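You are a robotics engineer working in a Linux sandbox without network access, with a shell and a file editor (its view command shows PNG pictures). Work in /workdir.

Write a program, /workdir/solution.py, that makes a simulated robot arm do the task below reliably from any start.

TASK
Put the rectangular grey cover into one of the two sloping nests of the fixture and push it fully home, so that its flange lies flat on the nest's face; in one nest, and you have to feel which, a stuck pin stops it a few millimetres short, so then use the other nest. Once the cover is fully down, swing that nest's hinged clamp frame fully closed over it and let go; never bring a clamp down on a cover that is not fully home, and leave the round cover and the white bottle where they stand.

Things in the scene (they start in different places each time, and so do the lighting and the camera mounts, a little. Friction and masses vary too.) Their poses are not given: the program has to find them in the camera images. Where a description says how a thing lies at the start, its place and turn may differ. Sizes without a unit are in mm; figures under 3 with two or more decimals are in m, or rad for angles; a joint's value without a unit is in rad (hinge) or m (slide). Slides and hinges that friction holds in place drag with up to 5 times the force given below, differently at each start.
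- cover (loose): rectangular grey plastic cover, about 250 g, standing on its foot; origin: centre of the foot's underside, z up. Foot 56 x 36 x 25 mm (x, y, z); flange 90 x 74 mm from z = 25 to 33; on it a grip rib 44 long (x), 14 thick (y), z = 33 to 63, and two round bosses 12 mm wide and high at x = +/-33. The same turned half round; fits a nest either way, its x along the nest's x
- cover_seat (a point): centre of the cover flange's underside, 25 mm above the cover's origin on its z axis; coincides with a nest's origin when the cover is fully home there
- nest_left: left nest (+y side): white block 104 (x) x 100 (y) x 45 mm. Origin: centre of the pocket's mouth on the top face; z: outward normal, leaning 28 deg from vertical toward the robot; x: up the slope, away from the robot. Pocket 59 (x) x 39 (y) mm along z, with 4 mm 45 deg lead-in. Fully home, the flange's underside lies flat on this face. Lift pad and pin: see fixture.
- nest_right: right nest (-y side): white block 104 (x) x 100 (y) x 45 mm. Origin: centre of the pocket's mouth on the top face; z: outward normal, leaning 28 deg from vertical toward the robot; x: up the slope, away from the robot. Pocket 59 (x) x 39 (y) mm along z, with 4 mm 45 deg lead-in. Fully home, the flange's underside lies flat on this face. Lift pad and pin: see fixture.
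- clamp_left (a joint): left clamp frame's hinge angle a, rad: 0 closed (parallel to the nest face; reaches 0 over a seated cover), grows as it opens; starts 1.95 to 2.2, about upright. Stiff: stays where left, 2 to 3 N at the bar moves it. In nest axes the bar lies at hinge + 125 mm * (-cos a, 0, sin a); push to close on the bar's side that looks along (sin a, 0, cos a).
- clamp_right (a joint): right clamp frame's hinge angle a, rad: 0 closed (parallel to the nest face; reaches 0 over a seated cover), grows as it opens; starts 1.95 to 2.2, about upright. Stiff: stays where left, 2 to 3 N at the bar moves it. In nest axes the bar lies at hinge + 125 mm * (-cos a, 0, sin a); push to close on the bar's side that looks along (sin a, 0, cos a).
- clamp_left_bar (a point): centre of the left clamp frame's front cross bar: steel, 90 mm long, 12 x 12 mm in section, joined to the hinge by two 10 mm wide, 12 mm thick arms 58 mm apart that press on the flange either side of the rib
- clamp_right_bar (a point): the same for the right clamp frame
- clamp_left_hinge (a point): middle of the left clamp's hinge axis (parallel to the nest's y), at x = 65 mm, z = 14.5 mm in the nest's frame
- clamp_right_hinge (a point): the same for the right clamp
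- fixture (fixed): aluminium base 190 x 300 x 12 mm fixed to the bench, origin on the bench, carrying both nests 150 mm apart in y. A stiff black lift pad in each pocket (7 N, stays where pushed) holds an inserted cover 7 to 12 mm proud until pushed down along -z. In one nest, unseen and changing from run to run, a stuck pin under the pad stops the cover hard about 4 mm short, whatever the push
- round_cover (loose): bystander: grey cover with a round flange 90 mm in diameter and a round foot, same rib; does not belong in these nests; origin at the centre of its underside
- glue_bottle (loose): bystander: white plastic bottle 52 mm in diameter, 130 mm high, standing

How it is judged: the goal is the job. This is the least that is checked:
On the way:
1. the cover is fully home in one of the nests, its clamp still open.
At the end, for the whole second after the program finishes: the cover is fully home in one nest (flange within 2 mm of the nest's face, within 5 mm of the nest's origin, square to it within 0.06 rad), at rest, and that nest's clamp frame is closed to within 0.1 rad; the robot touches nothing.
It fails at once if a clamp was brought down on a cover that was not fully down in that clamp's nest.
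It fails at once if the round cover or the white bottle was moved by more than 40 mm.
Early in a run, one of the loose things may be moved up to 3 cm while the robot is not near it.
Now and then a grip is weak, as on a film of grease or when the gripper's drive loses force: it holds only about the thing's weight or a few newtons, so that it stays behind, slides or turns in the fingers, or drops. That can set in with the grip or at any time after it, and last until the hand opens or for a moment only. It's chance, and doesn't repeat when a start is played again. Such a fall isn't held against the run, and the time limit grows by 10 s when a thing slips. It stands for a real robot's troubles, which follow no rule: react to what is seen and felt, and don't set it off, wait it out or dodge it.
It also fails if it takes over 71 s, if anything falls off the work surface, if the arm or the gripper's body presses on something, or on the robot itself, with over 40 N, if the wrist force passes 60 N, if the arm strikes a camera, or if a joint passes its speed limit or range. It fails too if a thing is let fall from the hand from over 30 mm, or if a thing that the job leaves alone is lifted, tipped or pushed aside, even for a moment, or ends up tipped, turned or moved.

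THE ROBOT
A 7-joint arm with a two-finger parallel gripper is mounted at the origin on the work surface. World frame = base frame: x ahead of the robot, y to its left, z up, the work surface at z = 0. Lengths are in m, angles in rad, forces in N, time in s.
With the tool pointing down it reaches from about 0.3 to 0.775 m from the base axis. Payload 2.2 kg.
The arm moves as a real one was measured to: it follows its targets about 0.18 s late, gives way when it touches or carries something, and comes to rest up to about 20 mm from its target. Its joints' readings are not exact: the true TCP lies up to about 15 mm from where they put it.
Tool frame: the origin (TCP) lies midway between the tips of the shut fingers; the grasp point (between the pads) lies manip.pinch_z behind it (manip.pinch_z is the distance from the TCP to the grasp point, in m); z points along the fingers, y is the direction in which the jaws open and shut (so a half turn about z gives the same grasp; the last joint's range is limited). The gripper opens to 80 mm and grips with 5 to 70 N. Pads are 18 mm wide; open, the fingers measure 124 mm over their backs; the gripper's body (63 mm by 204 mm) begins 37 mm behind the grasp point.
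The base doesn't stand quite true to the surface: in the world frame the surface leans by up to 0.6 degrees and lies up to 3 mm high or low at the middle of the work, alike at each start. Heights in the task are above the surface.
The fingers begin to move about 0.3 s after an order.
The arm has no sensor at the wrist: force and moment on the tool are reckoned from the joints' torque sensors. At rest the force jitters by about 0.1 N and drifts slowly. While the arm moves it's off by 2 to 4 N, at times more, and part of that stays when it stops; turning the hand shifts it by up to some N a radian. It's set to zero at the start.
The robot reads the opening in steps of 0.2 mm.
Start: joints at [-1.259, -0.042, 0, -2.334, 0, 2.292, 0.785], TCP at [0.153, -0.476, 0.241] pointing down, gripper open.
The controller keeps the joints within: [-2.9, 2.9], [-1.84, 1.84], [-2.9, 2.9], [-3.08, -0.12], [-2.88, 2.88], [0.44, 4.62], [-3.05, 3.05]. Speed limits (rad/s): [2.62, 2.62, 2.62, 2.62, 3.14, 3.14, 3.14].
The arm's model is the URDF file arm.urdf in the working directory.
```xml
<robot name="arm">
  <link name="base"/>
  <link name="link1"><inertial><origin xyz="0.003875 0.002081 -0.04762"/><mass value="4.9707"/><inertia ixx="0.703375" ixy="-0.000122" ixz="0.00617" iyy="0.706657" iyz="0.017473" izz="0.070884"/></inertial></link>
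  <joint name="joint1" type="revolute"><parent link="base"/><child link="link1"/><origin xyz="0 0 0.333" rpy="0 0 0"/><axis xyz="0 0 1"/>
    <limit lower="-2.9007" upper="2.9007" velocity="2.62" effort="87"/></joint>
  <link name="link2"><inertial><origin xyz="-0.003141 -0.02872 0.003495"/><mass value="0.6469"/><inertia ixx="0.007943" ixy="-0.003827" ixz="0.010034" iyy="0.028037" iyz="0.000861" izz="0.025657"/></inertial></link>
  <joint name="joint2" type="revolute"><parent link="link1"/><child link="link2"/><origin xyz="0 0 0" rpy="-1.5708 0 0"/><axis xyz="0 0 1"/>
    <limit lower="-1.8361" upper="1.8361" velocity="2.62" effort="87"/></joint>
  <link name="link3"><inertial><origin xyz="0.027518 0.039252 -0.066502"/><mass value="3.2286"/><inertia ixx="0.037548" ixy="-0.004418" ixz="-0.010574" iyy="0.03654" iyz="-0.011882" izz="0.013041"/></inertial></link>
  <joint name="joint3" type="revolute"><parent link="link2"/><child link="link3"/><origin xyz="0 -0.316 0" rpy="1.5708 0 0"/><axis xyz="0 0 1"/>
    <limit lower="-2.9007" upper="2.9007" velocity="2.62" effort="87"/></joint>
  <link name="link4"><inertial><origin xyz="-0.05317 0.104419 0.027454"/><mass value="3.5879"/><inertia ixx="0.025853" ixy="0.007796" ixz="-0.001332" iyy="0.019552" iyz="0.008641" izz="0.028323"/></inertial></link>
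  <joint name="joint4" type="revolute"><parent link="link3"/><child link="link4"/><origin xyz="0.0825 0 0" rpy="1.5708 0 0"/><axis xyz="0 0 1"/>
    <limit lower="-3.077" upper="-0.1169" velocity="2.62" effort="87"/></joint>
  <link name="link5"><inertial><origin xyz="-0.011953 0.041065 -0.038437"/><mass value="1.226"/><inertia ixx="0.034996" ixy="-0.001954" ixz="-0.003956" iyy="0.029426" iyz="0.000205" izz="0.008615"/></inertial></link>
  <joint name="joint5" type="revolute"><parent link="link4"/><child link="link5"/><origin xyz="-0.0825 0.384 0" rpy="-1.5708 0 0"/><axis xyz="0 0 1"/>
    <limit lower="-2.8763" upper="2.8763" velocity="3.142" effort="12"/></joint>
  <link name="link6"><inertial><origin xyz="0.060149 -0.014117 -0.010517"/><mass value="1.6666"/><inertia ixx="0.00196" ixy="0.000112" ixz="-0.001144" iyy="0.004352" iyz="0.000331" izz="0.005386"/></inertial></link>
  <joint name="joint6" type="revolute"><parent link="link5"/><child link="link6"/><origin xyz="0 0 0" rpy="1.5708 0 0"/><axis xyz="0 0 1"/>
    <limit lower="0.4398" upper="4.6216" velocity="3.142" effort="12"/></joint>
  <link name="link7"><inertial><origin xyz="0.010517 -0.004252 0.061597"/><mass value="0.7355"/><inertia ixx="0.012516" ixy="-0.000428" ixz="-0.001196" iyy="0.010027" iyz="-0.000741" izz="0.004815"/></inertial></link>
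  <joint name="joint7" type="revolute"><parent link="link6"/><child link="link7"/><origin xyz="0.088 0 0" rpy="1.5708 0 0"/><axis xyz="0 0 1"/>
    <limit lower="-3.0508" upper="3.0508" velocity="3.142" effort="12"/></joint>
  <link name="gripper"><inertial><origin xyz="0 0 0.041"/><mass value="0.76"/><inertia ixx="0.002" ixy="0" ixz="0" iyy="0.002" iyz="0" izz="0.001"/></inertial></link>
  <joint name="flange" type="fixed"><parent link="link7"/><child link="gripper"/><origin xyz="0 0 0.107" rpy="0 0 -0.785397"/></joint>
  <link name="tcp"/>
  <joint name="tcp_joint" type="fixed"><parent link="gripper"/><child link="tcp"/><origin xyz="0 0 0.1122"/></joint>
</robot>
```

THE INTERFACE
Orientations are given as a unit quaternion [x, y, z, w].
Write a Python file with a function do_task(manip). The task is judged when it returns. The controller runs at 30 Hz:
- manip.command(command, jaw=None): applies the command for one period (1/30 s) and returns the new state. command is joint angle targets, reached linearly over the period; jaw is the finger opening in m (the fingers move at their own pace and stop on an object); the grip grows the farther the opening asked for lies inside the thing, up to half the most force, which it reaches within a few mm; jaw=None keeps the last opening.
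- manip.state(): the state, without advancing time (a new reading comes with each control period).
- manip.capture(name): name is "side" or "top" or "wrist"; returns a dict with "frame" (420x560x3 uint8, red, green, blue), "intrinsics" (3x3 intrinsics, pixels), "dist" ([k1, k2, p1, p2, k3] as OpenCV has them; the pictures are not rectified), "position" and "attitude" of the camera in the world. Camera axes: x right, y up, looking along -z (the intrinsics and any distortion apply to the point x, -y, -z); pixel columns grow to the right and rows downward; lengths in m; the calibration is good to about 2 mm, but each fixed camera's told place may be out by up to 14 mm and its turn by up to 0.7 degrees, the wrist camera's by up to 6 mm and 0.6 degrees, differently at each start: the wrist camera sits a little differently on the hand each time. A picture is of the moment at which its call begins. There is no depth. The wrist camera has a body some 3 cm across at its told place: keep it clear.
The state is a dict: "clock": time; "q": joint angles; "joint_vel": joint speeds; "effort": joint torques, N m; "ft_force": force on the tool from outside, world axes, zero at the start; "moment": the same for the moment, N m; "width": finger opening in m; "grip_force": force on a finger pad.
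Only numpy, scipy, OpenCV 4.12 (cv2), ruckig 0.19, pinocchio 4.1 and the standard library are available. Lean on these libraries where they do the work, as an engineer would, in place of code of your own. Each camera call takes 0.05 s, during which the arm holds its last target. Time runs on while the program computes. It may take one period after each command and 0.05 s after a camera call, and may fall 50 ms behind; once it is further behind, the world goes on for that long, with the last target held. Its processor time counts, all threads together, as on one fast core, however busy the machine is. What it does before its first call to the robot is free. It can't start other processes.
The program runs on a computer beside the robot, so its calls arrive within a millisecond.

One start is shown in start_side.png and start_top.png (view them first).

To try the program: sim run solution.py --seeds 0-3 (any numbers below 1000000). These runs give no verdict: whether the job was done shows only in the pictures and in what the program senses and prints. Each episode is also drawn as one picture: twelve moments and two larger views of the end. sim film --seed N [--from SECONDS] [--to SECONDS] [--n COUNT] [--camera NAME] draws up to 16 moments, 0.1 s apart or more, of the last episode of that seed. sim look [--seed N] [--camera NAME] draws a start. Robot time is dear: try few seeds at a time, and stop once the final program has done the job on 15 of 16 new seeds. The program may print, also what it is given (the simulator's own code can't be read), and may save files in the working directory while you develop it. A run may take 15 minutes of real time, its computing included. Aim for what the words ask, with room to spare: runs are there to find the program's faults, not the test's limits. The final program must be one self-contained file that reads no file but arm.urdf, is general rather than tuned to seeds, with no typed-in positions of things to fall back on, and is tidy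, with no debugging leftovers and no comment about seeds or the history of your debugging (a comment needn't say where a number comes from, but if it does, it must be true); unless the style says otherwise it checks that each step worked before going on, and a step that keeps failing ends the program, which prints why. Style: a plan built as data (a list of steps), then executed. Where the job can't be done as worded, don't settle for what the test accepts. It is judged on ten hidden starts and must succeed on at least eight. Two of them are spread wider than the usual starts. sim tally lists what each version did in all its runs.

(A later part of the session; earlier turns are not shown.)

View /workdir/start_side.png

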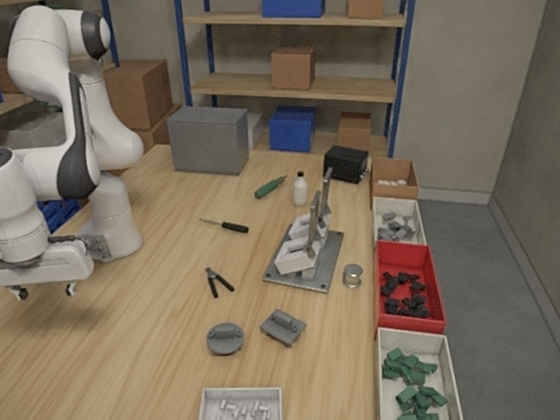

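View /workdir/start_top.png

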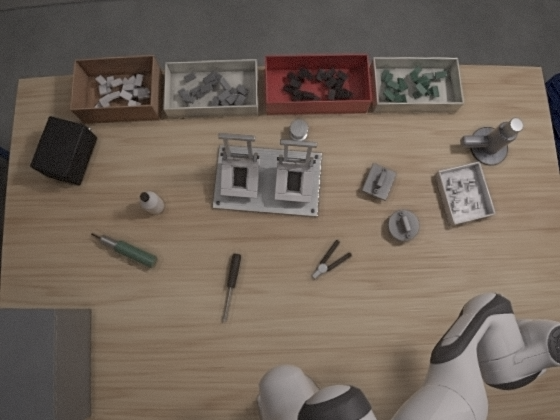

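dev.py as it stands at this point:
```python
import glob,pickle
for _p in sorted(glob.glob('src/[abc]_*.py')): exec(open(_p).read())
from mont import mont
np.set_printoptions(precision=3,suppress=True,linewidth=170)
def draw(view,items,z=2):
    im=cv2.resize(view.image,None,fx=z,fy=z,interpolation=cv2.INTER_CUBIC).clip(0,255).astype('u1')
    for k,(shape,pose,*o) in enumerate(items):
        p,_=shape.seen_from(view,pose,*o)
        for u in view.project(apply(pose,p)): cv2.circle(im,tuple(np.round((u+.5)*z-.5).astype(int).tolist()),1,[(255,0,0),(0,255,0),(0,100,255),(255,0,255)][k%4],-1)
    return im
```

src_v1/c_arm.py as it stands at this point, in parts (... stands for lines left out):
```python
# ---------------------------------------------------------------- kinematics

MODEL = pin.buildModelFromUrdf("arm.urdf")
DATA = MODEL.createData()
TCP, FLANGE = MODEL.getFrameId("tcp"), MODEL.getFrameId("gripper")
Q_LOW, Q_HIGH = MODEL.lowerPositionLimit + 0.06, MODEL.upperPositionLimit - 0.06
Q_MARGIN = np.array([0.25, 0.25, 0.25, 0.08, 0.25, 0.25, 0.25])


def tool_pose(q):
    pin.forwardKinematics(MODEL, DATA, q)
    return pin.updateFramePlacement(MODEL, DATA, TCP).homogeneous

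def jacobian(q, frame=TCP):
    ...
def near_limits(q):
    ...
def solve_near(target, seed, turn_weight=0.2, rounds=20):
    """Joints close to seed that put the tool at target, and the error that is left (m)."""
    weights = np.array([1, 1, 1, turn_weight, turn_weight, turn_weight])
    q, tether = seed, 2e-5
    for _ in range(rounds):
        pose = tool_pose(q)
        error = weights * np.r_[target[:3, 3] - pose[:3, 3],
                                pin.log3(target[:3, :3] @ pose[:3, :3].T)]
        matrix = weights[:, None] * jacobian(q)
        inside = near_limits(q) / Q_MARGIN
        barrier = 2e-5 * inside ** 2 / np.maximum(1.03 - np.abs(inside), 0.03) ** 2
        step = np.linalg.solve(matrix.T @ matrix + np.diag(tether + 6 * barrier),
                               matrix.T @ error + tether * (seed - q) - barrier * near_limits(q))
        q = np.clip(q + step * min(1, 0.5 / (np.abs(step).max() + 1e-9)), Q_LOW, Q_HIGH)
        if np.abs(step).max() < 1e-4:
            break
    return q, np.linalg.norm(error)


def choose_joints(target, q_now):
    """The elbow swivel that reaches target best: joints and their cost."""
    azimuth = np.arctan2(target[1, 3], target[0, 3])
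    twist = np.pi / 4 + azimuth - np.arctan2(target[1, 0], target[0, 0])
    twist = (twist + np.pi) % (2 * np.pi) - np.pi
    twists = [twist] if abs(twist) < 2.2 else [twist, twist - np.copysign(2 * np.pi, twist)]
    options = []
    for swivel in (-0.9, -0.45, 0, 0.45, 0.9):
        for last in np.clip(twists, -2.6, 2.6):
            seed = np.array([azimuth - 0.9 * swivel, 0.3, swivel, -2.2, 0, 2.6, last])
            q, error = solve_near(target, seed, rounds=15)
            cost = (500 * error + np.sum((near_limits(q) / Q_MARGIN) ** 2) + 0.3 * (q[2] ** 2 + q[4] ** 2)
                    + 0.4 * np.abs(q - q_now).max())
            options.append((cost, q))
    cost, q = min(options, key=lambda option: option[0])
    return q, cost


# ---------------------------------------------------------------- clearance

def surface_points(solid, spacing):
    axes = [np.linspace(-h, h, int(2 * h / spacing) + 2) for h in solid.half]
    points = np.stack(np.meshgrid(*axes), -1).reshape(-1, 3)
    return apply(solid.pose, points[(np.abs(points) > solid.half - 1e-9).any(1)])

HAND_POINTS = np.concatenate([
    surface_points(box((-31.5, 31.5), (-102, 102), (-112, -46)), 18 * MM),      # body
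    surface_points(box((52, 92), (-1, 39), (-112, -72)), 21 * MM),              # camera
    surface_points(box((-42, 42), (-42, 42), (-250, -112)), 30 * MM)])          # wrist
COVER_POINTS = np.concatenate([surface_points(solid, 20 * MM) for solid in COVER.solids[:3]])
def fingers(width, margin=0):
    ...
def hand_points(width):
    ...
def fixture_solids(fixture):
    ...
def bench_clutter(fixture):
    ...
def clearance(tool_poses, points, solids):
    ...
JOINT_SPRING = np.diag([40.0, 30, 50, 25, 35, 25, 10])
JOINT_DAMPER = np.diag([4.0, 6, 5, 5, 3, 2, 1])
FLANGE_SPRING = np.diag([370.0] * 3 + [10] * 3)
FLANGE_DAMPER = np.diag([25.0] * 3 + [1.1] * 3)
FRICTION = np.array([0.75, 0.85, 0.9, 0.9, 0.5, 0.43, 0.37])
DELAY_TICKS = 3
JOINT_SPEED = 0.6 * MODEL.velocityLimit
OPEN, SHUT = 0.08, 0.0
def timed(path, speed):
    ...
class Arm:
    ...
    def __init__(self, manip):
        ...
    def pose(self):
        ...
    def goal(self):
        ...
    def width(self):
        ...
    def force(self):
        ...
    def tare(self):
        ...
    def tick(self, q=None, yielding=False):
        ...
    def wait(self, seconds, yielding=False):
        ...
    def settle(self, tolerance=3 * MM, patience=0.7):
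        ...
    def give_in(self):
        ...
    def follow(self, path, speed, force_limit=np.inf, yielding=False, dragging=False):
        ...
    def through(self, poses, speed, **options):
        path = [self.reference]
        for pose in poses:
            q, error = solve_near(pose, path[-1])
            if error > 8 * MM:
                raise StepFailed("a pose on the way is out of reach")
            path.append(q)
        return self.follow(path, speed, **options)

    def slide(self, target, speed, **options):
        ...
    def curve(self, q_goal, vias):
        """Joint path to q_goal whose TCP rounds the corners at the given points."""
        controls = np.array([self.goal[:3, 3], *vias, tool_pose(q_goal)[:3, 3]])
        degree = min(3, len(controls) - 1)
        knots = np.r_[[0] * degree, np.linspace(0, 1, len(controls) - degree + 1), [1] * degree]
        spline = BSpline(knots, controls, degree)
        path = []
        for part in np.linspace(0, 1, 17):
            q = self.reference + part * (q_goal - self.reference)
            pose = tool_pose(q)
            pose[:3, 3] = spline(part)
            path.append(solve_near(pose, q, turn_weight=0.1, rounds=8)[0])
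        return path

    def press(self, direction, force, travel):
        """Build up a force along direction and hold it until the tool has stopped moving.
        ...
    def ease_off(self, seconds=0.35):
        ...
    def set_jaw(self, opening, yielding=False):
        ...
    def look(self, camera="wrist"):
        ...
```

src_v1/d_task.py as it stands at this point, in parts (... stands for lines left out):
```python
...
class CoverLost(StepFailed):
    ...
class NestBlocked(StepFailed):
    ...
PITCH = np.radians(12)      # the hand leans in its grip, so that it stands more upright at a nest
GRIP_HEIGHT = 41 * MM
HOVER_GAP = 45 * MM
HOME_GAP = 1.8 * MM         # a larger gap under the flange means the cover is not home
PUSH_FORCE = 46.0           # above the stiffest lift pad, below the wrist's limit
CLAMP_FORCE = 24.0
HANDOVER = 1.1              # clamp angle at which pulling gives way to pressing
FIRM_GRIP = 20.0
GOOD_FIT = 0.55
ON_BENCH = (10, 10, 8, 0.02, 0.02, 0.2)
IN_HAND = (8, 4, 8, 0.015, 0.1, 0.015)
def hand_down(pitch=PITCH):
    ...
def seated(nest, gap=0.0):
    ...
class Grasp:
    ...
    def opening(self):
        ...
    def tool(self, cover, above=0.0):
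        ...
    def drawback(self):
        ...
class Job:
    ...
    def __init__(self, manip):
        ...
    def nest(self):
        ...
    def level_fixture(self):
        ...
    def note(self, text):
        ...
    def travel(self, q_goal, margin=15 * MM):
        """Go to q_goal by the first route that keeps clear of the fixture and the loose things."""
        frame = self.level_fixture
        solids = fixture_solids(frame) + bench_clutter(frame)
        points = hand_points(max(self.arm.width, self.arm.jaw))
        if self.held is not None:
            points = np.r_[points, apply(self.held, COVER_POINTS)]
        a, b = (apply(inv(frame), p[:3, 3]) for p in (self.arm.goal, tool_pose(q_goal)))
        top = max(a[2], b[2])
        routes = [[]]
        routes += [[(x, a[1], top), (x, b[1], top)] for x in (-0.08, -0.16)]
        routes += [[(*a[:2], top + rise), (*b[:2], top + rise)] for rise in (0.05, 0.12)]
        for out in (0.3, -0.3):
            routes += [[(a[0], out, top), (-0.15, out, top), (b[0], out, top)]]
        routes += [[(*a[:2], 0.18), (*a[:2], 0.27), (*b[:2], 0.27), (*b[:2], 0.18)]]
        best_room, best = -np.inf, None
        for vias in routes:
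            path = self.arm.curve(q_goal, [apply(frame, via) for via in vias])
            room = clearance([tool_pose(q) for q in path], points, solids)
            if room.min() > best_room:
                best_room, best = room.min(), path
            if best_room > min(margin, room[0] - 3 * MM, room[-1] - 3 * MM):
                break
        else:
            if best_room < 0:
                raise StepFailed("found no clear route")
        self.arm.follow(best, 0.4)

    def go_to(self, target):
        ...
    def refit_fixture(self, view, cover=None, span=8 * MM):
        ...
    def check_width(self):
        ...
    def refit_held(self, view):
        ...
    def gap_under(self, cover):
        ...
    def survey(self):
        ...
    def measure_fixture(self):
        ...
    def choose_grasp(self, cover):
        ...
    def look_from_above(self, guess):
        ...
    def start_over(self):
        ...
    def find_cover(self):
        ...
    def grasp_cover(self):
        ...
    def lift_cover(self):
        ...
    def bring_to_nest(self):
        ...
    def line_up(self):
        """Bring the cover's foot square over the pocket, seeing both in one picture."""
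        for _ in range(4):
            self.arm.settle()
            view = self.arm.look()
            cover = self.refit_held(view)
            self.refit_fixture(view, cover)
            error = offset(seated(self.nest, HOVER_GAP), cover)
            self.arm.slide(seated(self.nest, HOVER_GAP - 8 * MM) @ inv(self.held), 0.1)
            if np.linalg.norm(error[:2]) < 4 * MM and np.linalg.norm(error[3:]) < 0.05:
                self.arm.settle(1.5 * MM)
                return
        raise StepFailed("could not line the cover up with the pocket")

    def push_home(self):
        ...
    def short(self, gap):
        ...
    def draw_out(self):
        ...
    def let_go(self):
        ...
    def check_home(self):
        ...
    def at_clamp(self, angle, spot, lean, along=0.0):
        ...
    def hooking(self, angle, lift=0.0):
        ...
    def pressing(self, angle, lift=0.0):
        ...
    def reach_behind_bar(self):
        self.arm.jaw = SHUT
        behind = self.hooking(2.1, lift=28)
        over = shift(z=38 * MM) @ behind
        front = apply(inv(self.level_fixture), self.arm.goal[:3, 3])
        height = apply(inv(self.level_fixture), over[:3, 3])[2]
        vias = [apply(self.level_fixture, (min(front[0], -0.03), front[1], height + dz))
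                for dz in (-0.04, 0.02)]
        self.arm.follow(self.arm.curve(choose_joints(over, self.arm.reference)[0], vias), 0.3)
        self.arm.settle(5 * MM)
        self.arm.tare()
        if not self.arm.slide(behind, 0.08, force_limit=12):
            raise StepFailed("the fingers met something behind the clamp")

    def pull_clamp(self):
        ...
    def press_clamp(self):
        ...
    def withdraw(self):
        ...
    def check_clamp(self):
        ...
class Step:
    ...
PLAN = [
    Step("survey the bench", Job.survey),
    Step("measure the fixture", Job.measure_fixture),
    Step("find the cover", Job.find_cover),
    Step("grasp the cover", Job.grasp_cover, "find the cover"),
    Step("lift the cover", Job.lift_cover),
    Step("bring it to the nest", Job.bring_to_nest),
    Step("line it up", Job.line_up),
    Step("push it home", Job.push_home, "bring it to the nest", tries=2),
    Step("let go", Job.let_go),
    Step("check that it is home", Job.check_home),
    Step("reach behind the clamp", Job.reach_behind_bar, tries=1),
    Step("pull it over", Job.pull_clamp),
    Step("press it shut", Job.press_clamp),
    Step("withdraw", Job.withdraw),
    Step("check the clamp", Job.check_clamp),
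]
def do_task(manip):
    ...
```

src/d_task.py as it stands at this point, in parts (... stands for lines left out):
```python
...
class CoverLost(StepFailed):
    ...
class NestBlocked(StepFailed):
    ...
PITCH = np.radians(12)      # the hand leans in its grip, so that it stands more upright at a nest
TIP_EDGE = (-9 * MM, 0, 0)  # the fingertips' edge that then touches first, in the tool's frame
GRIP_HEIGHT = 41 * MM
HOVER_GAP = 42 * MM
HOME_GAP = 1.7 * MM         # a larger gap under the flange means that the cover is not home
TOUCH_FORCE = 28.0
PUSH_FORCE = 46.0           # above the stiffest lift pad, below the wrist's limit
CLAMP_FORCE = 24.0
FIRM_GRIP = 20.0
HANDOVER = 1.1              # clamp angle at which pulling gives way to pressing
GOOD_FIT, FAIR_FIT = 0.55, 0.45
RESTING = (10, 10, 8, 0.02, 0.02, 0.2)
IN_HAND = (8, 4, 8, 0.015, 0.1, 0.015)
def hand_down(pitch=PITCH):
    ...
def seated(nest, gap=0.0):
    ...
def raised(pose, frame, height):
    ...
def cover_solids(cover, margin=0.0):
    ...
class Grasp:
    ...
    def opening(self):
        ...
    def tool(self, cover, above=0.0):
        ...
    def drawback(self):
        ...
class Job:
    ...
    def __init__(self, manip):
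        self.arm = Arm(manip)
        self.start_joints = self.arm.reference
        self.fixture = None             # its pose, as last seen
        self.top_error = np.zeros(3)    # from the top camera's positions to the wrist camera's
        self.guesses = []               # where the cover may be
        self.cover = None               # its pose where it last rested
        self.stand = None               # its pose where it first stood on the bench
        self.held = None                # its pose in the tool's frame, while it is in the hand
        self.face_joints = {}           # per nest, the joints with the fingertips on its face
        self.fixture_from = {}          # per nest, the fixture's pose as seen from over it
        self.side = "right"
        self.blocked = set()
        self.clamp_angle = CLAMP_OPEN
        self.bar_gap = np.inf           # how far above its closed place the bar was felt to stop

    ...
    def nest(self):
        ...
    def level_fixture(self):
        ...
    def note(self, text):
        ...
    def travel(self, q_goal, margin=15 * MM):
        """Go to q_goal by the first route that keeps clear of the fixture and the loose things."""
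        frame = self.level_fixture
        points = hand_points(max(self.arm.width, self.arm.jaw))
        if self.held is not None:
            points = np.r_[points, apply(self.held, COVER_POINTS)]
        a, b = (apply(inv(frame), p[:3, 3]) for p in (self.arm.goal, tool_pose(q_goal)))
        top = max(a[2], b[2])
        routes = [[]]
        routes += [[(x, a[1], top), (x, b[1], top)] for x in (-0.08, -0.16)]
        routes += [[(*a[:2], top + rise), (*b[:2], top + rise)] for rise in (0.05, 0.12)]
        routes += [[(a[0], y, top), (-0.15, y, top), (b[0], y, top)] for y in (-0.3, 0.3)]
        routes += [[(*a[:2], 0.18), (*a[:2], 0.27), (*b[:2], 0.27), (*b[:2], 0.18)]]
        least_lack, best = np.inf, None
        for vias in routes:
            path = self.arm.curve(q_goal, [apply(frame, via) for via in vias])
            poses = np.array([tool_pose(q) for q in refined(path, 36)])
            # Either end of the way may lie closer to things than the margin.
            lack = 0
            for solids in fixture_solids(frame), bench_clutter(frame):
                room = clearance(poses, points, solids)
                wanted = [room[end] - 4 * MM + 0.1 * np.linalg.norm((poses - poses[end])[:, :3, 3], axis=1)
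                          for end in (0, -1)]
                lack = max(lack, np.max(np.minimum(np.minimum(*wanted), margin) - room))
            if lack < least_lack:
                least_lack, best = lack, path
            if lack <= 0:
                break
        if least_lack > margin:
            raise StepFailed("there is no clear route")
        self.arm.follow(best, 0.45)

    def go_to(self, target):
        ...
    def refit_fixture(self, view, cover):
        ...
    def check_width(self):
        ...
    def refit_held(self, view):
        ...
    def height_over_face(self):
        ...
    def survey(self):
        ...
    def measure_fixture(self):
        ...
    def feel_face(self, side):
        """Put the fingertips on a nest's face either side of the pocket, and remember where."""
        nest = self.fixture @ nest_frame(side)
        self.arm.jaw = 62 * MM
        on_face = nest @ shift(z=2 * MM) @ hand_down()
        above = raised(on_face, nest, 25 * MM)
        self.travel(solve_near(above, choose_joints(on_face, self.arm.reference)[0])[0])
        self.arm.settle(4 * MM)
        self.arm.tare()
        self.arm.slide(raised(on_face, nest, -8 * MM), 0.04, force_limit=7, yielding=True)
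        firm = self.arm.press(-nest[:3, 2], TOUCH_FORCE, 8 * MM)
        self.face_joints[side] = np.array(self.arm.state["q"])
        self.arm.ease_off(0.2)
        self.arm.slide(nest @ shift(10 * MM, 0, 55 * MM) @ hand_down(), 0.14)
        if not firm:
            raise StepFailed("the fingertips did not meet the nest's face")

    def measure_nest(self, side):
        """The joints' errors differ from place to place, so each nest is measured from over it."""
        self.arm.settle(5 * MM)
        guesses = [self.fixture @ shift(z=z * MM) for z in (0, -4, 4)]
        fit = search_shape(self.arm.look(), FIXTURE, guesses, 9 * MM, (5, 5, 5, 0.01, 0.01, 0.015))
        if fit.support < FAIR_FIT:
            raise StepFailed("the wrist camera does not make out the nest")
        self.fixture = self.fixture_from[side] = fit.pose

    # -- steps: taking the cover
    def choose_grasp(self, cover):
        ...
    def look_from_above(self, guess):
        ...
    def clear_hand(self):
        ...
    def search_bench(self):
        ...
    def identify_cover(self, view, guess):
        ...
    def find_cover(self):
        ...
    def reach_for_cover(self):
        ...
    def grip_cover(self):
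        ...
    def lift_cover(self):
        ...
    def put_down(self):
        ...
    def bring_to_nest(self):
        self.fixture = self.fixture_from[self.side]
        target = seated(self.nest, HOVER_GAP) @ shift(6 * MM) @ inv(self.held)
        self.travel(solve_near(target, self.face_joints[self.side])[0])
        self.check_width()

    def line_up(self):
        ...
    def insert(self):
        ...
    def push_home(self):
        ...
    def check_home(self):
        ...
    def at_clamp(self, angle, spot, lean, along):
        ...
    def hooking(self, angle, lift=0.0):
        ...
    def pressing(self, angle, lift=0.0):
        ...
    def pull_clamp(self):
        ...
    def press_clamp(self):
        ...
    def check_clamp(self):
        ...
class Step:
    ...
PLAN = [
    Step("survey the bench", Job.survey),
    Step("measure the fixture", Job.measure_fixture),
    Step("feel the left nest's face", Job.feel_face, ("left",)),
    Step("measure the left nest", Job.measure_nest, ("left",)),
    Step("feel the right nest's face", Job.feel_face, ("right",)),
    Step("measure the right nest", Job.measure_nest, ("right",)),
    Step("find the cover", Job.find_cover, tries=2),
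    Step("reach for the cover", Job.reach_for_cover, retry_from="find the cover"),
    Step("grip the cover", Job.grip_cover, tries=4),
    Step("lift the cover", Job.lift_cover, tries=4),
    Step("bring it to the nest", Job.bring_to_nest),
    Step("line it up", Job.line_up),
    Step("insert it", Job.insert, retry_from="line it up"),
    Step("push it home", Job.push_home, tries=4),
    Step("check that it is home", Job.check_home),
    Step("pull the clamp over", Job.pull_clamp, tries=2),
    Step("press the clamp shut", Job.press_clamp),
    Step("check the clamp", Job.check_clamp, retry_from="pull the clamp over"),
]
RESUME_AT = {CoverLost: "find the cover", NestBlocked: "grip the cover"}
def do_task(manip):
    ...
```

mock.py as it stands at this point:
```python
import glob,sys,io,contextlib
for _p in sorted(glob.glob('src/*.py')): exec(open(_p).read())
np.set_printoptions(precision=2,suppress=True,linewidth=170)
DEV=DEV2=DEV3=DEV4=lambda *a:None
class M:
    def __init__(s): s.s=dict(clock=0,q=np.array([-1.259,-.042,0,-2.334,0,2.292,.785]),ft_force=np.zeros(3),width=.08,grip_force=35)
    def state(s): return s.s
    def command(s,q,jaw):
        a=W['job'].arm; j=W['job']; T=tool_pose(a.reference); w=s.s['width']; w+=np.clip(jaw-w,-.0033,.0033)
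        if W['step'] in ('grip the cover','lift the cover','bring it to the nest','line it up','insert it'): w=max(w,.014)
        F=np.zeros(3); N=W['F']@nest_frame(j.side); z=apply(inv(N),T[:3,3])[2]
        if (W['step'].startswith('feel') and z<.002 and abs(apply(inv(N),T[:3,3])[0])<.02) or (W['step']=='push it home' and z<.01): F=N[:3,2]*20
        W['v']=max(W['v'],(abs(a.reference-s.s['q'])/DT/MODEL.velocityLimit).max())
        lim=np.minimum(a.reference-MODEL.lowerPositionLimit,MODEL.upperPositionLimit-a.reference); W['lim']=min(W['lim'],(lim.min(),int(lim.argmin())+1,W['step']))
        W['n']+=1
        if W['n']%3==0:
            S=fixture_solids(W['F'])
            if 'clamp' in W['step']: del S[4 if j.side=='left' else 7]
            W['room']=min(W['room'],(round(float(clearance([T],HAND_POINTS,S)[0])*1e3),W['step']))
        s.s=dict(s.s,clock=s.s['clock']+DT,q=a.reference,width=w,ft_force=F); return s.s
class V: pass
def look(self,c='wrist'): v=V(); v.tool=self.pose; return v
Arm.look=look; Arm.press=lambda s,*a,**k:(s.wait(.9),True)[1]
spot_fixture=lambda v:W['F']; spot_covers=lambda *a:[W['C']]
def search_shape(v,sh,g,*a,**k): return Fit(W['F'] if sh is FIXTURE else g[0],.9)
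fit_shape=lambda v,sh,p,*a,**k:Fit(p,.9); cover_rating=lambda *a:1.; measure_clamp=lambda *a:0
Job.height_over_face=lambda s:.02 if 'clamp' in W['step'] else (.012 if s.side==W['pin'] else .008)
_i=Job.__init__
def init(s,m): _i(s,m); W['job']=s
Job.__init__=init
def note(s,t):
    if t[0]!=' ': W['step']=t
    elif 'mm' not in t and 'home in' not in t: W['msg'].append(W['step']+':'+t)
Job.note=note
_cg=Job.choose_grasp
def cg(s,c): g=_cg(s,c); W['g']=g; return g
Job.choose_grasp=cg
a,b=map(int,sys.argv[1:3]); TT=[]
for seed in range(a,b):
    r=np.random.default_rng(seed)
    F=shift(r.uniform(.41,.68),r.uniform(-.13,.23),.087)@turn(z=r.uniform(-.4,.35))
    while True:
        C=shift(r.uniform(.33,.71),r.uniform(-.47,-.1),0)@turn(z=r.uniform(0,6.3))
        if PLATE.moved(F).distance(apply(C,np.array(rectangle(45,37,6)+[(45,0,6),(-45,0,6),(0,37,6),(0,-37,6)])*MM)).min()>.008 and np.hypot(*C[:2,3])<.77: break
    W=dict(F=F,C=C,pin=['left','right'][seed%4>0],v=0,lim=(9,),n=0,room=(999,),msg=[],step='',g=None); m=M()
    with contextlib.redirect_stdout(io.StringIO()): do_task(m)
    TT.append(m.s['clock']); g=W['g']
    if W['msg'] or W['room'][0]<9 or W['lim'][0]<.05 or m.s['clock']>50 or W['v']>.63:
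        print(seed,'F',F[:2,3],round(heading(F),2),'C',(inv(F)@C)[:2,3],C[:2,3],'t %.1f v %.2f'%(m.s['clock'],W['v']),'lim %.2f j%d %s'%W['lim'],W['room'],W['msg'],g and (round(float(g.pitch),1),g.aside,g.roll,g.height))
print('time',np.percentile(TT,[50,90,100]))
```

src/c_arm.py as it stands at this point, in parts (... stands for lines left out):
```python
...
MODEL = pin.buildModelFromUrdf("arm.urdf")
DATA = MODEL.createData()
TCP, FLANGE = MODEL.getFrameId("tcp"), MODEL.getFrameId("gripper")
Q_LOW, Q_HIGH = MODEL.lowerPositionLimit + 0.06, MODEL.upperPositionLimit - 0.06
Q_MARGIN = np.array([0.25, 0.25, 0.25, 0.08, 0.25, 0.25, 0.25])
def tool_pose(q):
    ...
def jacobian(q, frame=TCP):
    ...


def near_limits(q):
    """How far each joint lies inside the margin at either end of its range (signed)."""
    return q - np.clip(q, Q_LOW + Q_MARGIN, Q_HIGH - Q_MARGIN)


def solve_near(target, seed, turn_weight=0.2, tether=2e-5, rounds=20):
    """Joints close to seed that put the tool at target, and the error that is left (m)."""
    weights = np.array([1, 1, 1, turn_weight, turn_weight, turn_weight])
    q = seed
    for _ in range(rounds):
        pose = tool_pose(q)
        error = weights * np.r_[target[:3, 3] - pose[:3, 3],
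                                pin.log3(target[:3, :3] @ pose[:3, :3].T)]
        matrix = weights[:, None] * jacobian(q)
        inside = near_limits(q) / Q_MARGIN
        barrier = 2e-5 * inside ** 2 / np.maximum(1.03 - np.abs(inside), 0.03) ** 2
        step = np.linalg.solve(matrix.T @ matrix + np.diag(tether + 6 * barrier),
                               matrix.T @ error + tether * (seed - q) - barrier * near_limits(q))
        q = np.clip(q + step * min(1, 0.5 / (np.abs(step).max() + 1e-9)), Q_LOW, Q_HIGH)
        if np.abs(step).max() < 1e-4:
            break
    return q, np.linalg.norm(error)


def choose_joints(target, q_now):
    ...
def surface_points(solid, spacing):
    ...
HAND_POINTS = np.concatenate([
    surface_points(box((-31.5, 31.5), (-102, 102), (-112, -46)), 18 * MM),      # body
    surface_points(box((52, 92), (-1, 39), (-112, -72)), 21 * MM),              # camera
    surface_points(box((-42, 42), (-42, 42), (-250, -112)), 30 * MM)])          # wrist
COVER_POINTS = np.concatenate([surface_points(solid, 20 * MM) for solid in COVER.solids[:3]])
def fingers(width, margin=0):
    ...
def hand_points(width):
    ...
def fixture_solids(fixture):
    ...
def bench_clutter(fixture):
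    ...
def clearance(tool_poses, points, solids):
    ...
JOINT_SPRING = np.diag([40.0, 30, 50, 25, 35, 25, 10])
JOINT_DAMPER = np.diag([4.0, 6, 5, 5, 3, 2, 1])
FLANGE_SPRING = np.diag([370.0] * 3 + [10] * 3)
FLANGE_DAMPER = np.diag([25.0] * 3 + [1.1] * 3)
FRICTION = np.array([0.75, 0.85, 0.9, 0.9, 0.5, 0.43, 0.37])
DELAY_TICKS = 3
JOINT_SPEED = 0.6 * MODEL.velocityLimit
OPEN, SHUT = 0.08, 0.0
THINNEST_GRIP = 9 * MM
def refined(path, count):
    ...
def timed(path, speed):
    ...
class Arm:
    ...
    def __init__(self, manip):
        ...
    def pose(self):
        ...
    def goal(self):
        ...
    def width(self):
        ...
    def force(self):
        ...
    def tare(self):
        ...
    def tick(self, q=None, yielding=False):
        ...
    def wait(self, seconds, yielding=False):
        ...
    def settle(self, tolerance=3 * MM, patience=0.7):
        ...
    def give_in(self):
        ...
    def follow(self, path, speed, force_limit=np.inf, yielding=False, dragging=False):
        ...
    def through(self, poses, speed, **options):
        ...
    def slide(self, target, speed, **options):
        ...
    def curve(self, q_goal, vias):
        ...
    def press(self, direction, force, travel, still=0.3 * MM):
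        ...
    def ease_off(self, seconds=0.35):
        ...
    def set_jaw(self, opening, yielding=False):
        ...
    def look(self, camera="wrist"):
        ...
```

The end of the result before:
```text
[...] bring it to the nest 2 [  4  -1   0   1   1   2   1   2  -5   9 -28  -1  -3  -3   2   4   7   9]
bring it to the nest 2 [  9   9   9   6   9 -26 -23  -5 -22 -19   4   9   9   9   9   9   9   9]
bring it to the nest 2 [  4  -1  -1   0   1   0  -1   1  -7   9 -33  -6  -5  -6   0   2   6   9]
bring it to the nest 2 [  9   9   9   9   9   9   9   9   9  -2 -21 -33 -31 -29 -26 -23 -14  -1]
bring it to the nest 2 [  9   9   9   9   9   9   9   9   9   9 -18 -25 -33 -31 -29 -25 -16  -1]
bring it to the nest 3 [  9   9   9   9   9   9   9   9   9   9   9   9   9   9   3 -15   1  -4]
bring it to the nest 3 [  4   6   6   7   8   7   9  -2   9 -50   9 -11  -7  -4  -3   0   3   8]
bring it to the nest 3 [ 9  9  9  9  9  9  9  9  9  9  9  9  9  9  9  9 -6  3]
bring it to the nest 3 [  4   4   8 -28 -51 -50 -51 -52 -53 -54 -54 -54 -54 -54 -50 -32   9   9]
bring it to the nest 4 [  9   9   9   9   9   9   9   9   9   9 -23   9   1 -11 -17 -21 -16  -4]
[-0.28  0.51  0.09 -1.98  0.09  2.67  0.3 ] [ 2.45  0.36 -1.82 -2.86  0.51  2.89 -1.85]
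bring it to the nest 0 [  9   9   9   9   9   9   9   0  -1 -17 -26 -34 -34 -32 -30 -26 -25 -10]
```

```bash
cd /workdir; python - <<'E'
s=open('src/c_arm.py').read()
def rep(a,b):
    global s
    assert s.count(a)>=1,a
    s=s.replace(a,b)
rep("    q = seed\n","    q, tether = seed, tether * SWIVEL_STIFFNESS\n")
rep("Q_MARGIN = ","SWIVEL_STIFFNESS = np.array([1, 1, 10, 1, 1, 1, 1])      # keeps the elbow from wandering\nQ_MARGIN = ")
rep('''        path = []
        for part in np.linspace(0, 1, 17):
            q = self.reference + part * (q_goal - self.reference)
            pose = tool_pose(q)
            pose[:3, 3] = spline(part)
            path.append(solve_near(pose, q, turn_weight=0.1, tether=2e-3, rounds=10)[0])
        path[0], path[-1] = self.reference, q_goal
        return path
''','''        parts = np.linspace(0, 1, 21)
        progress = parts ** 2 * (3 - 2 * parts) if vias else parts
        path = self.reference + np.outer(progress, q_goal - self.reference)
        for index in range(1, len(parts) - 1):
            pose = tool_pose(path[index])
            pose[:3, 3] = within_reach(spline(parts[index]))
            path[index] = solve_near(pose, path[index], turn_weight=0.1, tether=1e-3, rounds=10)[0]
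        return path
''')
rep("def choose_joints",'''def within_reach(point):
    """The point, moved out from the base if the elbow would have to fold too far."""
    outward = max(1, 0.32 / np.linalg.norm(point[:2]))
    return point * (outward, outward, 1)


def choose_joints''')
open('src/c_arm.py','w').write(s)
s=open('src/d_task.py').read()
rep("for x in (-0.08, -0.16)]","for x in (-0.08, -0.15)]")
rep('''        routes += [[(a[0], y, top), (-0.15, y, top), (b[0], y, top)] for y in (-0.3, 0.3)]
        routes += [[(*a[:2], 0.18), (*a[:2], 0.27), (*b[:2], 0.27), (*b[:2], 0.18)]]
''','''        routes += [[(a[0], y, top), (b[0], y, top)] for y in (-0.3, -0.45)]
        routes += [[(a[0], y, top), (x, y, top), (b[0], y, top)]
                   for y in (-0.3, -0.4, 0.3) for x in (-0.08, -0.15)]
        routes += [[(*a[:2], 0.18), (*a[:2], 0.25), (*b[:2], 0.25), (*b[:2], 0.18)]]
''')
open('src/d_task.py','w').write(s)
E
sed -i "s/W\['n'\]+=1/W['n']+=1; W['q3']=max(W.get('q3',0),abs(a.reference[2])); W['hi']=max(W.get('hi',0),T[2,3] if 'bring' in W['step'] else 0)/; s/or m.s\['clock'\]>50/or m.s['clock']>48 or W['q3']>1.4 or W['hi']>.25/; s/W\['room'\],W\['msg'\]/W['room'],'q3 %.1f hi %.2f'%(W['q3'],W['hi']),W['msg'][:1]/" mock.py
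for i in 0 1 2 3; do python mock.py $((i*80)) $((i*80+80)) > mock$i.txt 2>&1 & done; wait; cat mock?.txt
```

```text
3 F [ 0.43 -0.04] 0.2 C [ 0.04 -0.41] [ 0.55 -0.44] t 47.2 v 0.60 lim 0.07 j4 press the clamp shut (13, "feel the left nest's face") q3 1.5 hi 0.14 [] (0.2, 0.0, 0, 0.041)
34 F [0.41 0.18] -0.22 C [ 0.27 -0.43] [ 0.58 -0.29] t 19.9 v 0.61 lim 0.05 j7 find the cover (13, "feel the left nest's face") q3 1.7 hi 0.00 ['bring it to the nest:  there is no clear route'] (0.2, 0.0, 0, 0.041)
time [42.63 43.97 47.23]
82 F [0.68 0.18] -0.24 C [-0.13 -0.58] [ 0.42 -0.36] t 37.2 v 0.60 lim 0.20 j4 pull the clamp over (13, "feel the left nest's face") q3 0.8 hi 0.14 ['pull the clamp over:  a pose on the way is out of reach'] (0.2, 0.0, 0, 0.041)
142 F [ 0.42 -0.09] 0.09 C [ 0.27 -0.12] [ 0.7  -0.18] t 10.9 v 0.59 lim 0.10 j7 feel the left nest's face (14, "feel the left nest's face") q3 0.8 hi 0.00 ["feel the left nest's face:  a pose on the way is out of reach"] None
time [42.33 43.87 45.6 ]
162 F [ 0.43 -0.05] 0.08 C [-0.04 -0.34] [ 0.42 -0.39] t 48.5 v 0.61 lim 0.07 j4 bring it to the nest (13, "feel the left nest's face") q3 2.4 hi 0.14 [] (0.2, 0.0, 0, 0.041)
168 F [ 0.48 -0.12] 0.21 C [-0.15 -0.14] [ 0.37 -0.29] t 37.3 v 0.60 lim 0.09 j7 pull the clamp over (13, "feel the left nest's face") q3 1.6 hi 0.14 [] (0.2, 0.0, 0, 0.041)
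190 F [ 0.55 -0.1 ] 0.34 C [-0.1  -0.31] [ 0.56 -0.43] t 44.3 v 0.60 lim 0.10 j7 check the clamp (13, "feel the left nest's face") q3 1.4 hi 0.14 [] (0.2, 0.0, 0, 0.041)
230 F [0.41 0.06] 0.29 C [ 0.23 -0.27] [ 0.71 -0.14] t 48.2 v 0.60 lim 0.06 j7 bring it to the nest (13, "feel the left nest's face") q3 2.4 hi 0.14 [] (0.2, 0.0, 0, 0.041)
239 F [ 0.41 -0.04] 0.14 C [-0.01 -0.41] [ 0.46 -0.45] t 11.4 v 0.59 lim 0.10 j7 feel the left nest's face (14, "feel the left nest's face") q3 0.8 hi 0.00 ["feel the left nest's face:  a pose on the way is out of reach"] None
time [42.63 44.12 48.47]
265 F [ 0.5 -0.1] 0.21 C [-0.19 -0.17] [ 0.35 -0.31] t 45.8 v 0.60 lim 0.10 j7 feel the left nest's face (5, 'pull the clamp over') q3 1.4 hi 0.14 [] (0.2, 0.0, 0, 0.041)
277 F [ 0.55 -0.04] -0.07 C [-0.19 -0.22] [ 0.35 -0.25] t 43.3 v 0.60 lim 0.10 j7 lift the cover (13, "feel the left nest's face") q3 1.5 hi 0.14 [] (0.2, 0.0, 0, 0.041)
279 F [0.42 0.18] -0.32 C [ 0.16 -0.56] [ 0.4 -0.4] t 18.9 v 0.61 lim 0.16 j4 measure the fixture (8, 'find the cover') q3 1.7 hi 0.00 ['bring it to the nest:  there is no clear route'] (0.2, 0.0, 0, 0.041)
295 F [ 0.45 -0.11] 0.32 C [-0.01 -0.38] [ 0.56 -0.47] t 39.6 v 0.60 lim 0.15 j7 feel the left nest's face (13, "feel the left nest's face") q3 0.5 hi 0.14 ['press the clamp shut:  a pose on the way is out of reach'] (0.2, 0.0, 0, 0.041)
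309 F [ 0.47 -0.11] 0.34 C [-0.   -0.29] [ 0.56 -0.38] t 39.3 v 0.60 lim 0.10 j7 feel the left nest's face (13, "feel the left nest's face") q3 0.4 hi 0.14 ['press the clamp shut:  a pose on the way is out of reach'] (0.2, 0.0, 0, 0.041)
time [42.52 43.82 45.8 ]
```

```bash
cd /workdir; python - <<'E'
from dev import *
for x,y,yaw in ((.41,.18,-.22),(.42,.18,-.32),(.43,-.05,.08),(.46,.15,-.25)):
    N=shift(x,y,.087)@turn(z=yaw)@nest_frame('right'); T=N@shift(z=.002)@turn(y=np.pi+.21); az=np.arctan2(T[1,3],T[0,3]); print(x,y,yaw)
    for sw in (-.9,-.45,0,.45,.9):
        q,e=solve_near(T,np.array([az-.9*sw,.3,sw,-2.2,0,2.6,np.clip(-2.356+az-yaw,-2.6,2.6)]),rounds=15)
        q2,e2=solve_near(shift(*N[:3,2]*.055)@T,q); print(sw,q.round(2),'%.4f'%e,q2.round(2),'%.4f'%e2)
E
```

```text
0.41 0.18 -0.22
-0.9 [ 1.36  0.19 -0.98 -2.84  0.12  3.18 -1.85] 0.0006 [ 1.18 -0.05 -0.51 -2.8   1.46  3.42 -2.96] 0.0660
-0.45 [ 0.65  0.11 -0.51 -2.76 -0.96  3.09 -1.03] 0.0013 [ 0.69 -0.16 -0.51 -2.87 -0.87  2.9  -1.12] 0.0001
0 [ 0.17  0.1  -0.04 -2.74 -1.1   3.04 -0.93] 0.0013 [ 0.28 -0.15 -0.06 -2.89 -0.71  2.95 -1.24] 0.0003
0.45 [-0.29  0.11  0.4  -2.72 -1.19  3.   -0.86] 0.0012 [-0.08 -0.16  0.34 -2.91 -0.5   2.98 -1.38] 0.0007
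0.9 [-0.73  0.16  0.84 -2.71 -1.3   2.93 -0.79] 0.0011 [-0.34 -0.2   0.68 -2.92 -0.22  3.01 -1.58] 0.0013
0.42 0.18 -0.32
-0.9 [ 1.43  0.22 -1.03 -2.83  0.12  3.14 -1.73] 0.0007 [ 2.27  0.22 -1.63 -2.86  0.81  3.08 -2.22] 0.0438
-0.45 [ 0.67  0.11 -0.5  -2.75 -0.94  3.05 -0.93] 0.0011 [ 0.72 -0.15 -0.5  -2.84 -0.86  2.86 -1.01] 0.0001
0 [ 0.19  0.1  -0.04 -2.73 -1.06  3.   -0.84] 0.0011 [ 0.29 -0.14 -0.05 -2.86 -0.72  2.9  -1.11] 0.0003
0.45 [-0.27  0.12  0.41 -2.71 -1.15  2.96 -0.78] 0.0010 [-0.09 -0.15  0.37 -2.88 -0.54  2.94 -1.23] 0.0005
0.9 [-0.71  0.17  0.84 -2.7  -1.26  2.89 -0.71] 0.0010 [-0.38 -0.19  0.72 -2.9  -0.3   2.97 -1.4 ] 0.0010
0.43 -0.05 0.08
-0.9 [-0.47  0.18  0.23 -2.7   0.27  3.11 -2.95] 0.0094 [-0.26 -0.05  0.01 -2.79  0.37  2.98 -2.99] 0.0104
-0.45 [-0.62  0.19  0.36 -2.7   0.24  3.13 -2.95] 0.0061 [-0.38 -0.05  0.14 -2.79  0.38  2.98 -2.99] 0.0112
0 [-0.74  0.2   0.46 -2.71  0.2   3.14 -2.93] 0.0032 [-0.49 -0.05  0.24 -2.78  0.39  2.98 -2.99] 0.0118
0.45 [-0.88  0.21  0.56 -2.71  0.06  3.15 -2.83] 0.0007 [-0.5  -0.04  0.24 -2.78  0.29  2.97 -2.95] 0.0164
0.9 [-1.08  0.24  0.66 -2.7  -0.38  3.13 -2.51] 0.0013 [-0.69 -0.04  0.45 -2.78  0.41  2.98 -2.99] 0.0128
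0.46 0.15 -0.25
-0.9 [ 1.    0.23 -0.72 -2.72  0.18  3.13 -1.97] 0.0009 [ 0.82 -0.06 -0.71 -2.77 -0.71  2.93 -1.32] 0.0006
-0.45 [ 0.73  0.19 -0.58 -2.71 -0.36  3.13 -1.57] 0.0009 [ 0.69 -0.06 -0.57 -2.77 -0.69  2.94 -1.33] 0.0002
0 [ 0.14  0.17 -0.07 -2.65 -0.89  3.05 -1.16] 0.0011 [ 0.21 -0.05 -0.07 -2.78 -0.62  2.95 -1.38] 0.0002
0.45 [-0.34  0.19  0.38 -2.62 -1.1   2.98 -1.01] 0.0010 [-0.22 -0.06  0.37 -2.79 -0.54  2.97 -1.43] 0.0005
0.9 [-0.79  0.27  0.82 -2.59 -1.27  2.87 -0.9 ] 0.0009 [-0.6  -0.08  0.77 -2.8  -0.43  2.98 -1.51] 0.0010
```

```bash
cd /workdir; python - <<'E'
s=open('src/c_arm.py').read()
def rep(a,b):
    global s
    assert s.count(a)>=1,a
    s=s.replace(a,b)
rep("turn_weight=0.2, tether=2e-5, rounds=20","turn_weight=0.15, tether=2e-5, rounds=20")
rep("np.diag(tether + 6 * barrier)","np.diag(tether + 6 * barrier + 0.5 * error @ error)")
rep("min(1, 0.5 / (np.abs(step)","min(1, 0.4 / (np.abs(step)")
i=s.index("def choose_joints"); j=s.index("# ---------------------------------------------------------------- clearance")
s=s[:i]+'''def choose_joints(target, q_now, then=None):
    """The best of several elbow swivels for target and a move to the pose `then`: joints, cost."""
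    azimuth = np.arctan2(target[1, 3], target[0, 3])
    twist = np.pi / 4 + azimuth - np.arctan2(target[1, 0], target[0, 0])
    twist = (twist + np.pi) % (2 * np.pi) - np.pi
    twists = [twist] if abs(twist) < 2.2 else [twist, twist - np.copysign(2 * np.pi, twist)]
    options = []
    for swivel in (-0.9, -0.45, 0, 0.45, 0.9):
        for last in np.clip(twists, -2.6, 2.6):
            q, error = solve_near(target, np.array([azimuth - 0.9 * swivel, 0.3, swivel, -2.2, 0, 2.6, last]))
            cost = (300 * error + np.sum((near_limits(q) / Q_MARGIN) ** 2)
                    + 0.3 * q[2] ** 2 + 0.2 * q[4] ** 2 + 0.4 * np.abs(q - q_now).max())
            if then is not None:
                q_then, error = solve_near(then, q)
                cost += 300 * error + 2 * np.abs(q_then - q).max()
            options.append((cost, q))
    cost, q = min(options, key=lambda option: option[0])
    return q, cost


'''+s[j:]
rep('''            q, error = solve_near(pose, path[-1])
            if error > 12 * MM:
''','''            q, _ = solve_near(pose, path[-1], turn_weight=0.08)
            miss = offset(pose, tool_pose(q))
            if np.linalg.norm(miss[:3]) > 6 * MM or np.linalg.norm(miss[3:]) > 0.25:
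''')
open('src/c_arm.py','w').write(s)
s=open('src/d_task.py').read()
rep('''        above = raised(on_face, nest, 25 * MM)
        self.travel(solve_near(above, choose_joints(on_face, self.arm.reference)[0])[0])
''','''        lookout = nest @ shift(10 * MM, 0, 55 * MM) @ hand_down()
        q_face, _ = choose_joints(on_face, self.arm.reference, then=lookout)
        self.travel(solve_near(raised(on_face, nest, 25 * MM), q_face)[0])
''')
rep("self.arm.slide(nest @ shift(10 * MM, 0, 55 * MM) @ hand_down(), 0.14)","self.arm.slide(lookout, 0.14)")
rep("        self.fixture = self.fixture_from[side] = fit.pose\n","        self.fixture = self.fixture_from[side] = fit.pose\n        self.hover_joints[side] = self.arm.reference\n")
rep("solve_near(target, self.face_joints[self.side])","solve_near(target, self.hover_joints[self.side])")
rep("        self.fixture_from = {}","        self.hover_joints = {}          # per nest, the joints with the hand over it\n        self.fixture_from = {}")
rep("np.linalg.norm(error[3:]) < 0.05","np.linalg.norm(error[3:]) < 0.08")
rep("        self.arm.follow(self.arm.curve(choose_joints(over, self.arm.reference)[0], vias), 0.3)","        q_over, _ = choose_joints(over, self.arm.reference, then=self.hooking(HANDOVER))\n        self.arm.follow(self.arm.curve(q_over, vias), 0.3)")
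open('src/d_task.py','w').write(s)
s=open('mock.py').read()
rep("Arm.press=lambda s,*a,**k:(s.wait(.9),True)[1]","""
def _press(s,*a,**k):
    s.wait(.9); j=W['job']
    if W['step']=='insert it': W['rot']=max(W.get('rot',0),np.abs(offset(seated(j.nest),s.pose@j.held)[3:]).max())
    if W['step']=='push it home': W['dq']=max(W.get('dq',0),np.abs(s.reference-j.face_joints[j.side]).max())
    return True
Arm.press=_press
""")
rep("Arm.look=look; ","Arm.look=look")
rep("W['q3']>1.4","W['q3']>1.4 or W.get('rot',0)>.015 or W.get('dq',0)>.4"); rep("'q3 %.1f hi %.2f'%(W['q3'],W['hi'])","'q3 %.1f hi %.2f rot %.3f dq %.2f'%(W['q3'],W['hi'],W.get('rot',0),W.get('dq',0))")
open('mock.py','w').write(s)
E
for i in 0 1 2 3; do python mock.py $((i*80)) $((i*80+80)) > mock$i.txt 2>&1 & done; wait; cat mock?.txt
```

```text
2 F [ 0.48 -0.02] 0.21 C [-0.16 -0.2 ] [ 0.36 -0.25] t 43.4 v 0.60 lim 0.11 j7 bring it to the nest (13, "feel the left nest's face") q3 0.9 hi 0.14 rot 0.002 dq 0.41 [] (0.2, 0.0, 0, 0.041)
3 F [ 0.43 -0.04] 0.2 C [ 0.04 -0.41] [ 0.55 -0.44] t 48.5 v 0.60 lim 0.06 j7 bring it to the nest (13, "feel the left nest's face") q3 1.6 hi 0.14 rot 0.004 dq 0.29 [] (0.2, 0.0, 0, 0.041)
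36 F [0.46 0.01] 0.27 C [-0.04 -0.23] [ 0.48 -0.22] t 35.3 v 0.60 lim 0.06 j7 pull the clamp over (13, "feel the left nest's face") q3 1.2 hi 0.14 rot 0.003 dq 0.56 [] (0.2, 0.0, 0.12, 0.041)
75 F [ 0.47 -0.07] 0.1 C [ 0.21 -0.07] [ 0.68 -0.12] t 45.7 v 0.60 lim 0.06 j7 bring it to the nest (13, "feel the left nest's face") q3 1.0 hi 0.14 rot 0.003 dq 0.47 [] (0.2, 0.0, 0, 0.041)
time [42.68 43.72 48.5 ]
142 F [ 0.42 -0.09] 0.09 C [ 0.27 -0.12] [ 0.7  -0.18] t 53.1 v 0.60 lim 0.06 j4 bring it to the nest (13, "feel the left nest's face") q3 0.8 hi 0.14 rot 0.009 dq 0.04 [] (0.2, 0.0, 0, 0.041)
time [42.37 43.96 53.13]
162 F [ 0.43 -0.05] 0.08 C [-0.04 -0.34] [ 0.42 -0.39] t 44.8 v 0.60 lim 0.07 j4 press the clamp shut (13, "feel the left nest's face") q3 1.1 hi 0.14 rot 0.021 dq 0.08 [] (0.2, 0.0, 0, 0.041)
168 F [ 0.48 -0.12] 0.21 C [-0.15 -0.14] [ 0.37 -0.29] t 38.5 v 0.60 lim 0.06 j7 pull the clamp over (7, 'bring it to the nest') q3 1.4 hi 0.14 rot 0.001 dq 0.11 [] (0.2, 0.0, 0, 0.041)
184 F [0.41 0.08] 0.26 C [ 0.12 -0.29] [ 0.6  -0.17] t 36.5 v 0.60 lim 0.06 j4 measure the fixture (13, "feel the left nest's face") q3 0.8 hi 0.14 rot 0.024 dq 0.11 [] (0.2, 0.0, 0, 0.041)
230 F [0.41 0.06] 0.29 C [ 0.23 -0.27] [ 0.71 -0.14] t 44.8 v 0.60 lim 0.06 j4 measure the fixture (13, "feel the left nest's face") q3 0.8 hi 0.14 rot 0.047 dq 0.24 [] (0.2, 0.0, 0, 0.041)
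239 F [ 0.41 -0.04] 0.14 C [-0.01 -0.41] [ 0.46 -0.45] t 52.6 v 0.60 lim 0.06 j4 bring it to the nest (9, 'bring it to the nest') q3 0.8 hi 0.14 rot 0.010 dq 0.51 [] (0.2, 0.0, 0, 0.041)
time [42.53 44.   52.63]
266 F [0.47 0.04] 0.28 C [-0.14 -0.36] [ 0.43 -0.35] t 43.2 v 0.60 lim 0.10 j7 bring it to the nest (13, "feel the left nest's face") q3 0.9 hi 0.14 rot 0.003 dq 0.41 [] (0.2, 0.0, 0, 0.041)
277 F [ 0.55 -0.04] -0.07 C [-0.19 -0.22] [ 0.35 -0.25] t 43.1 v 0.60 lim 0.11 j7 lift the cover (13, "feel the left nest's face") q3 1.5 hi 0.14 rot 0.000 dq 0.03 [] (0.2, 0.0, 0, 0.041)
295 F [ 0.45 -0.11] 0.32 C [-0.01 -0.38] [ 0.56 -0.47] t 42.1 v 0.60 lim 0.10 j7 pull the clamp over (13, "feel the left nest's face") q3 1.7 hi 0.14 rot 0.000 dq 0.04 [] (0.2, 0.0, 0, 0.041)
309 F [ 0.47 -0.11] 0.34 C [-0.   -0.29] [ 0.56 -0.38] t 41.7 v 0.60 lim 0.10 j7 pull the clamp over (13, "feel the left nest's face") q3 1.7 hi 0.14 rot 0.001 dq 0.05 [] (0.2, 0.0, 0, 0.041)
time [42.53 43.88 45.83]
```

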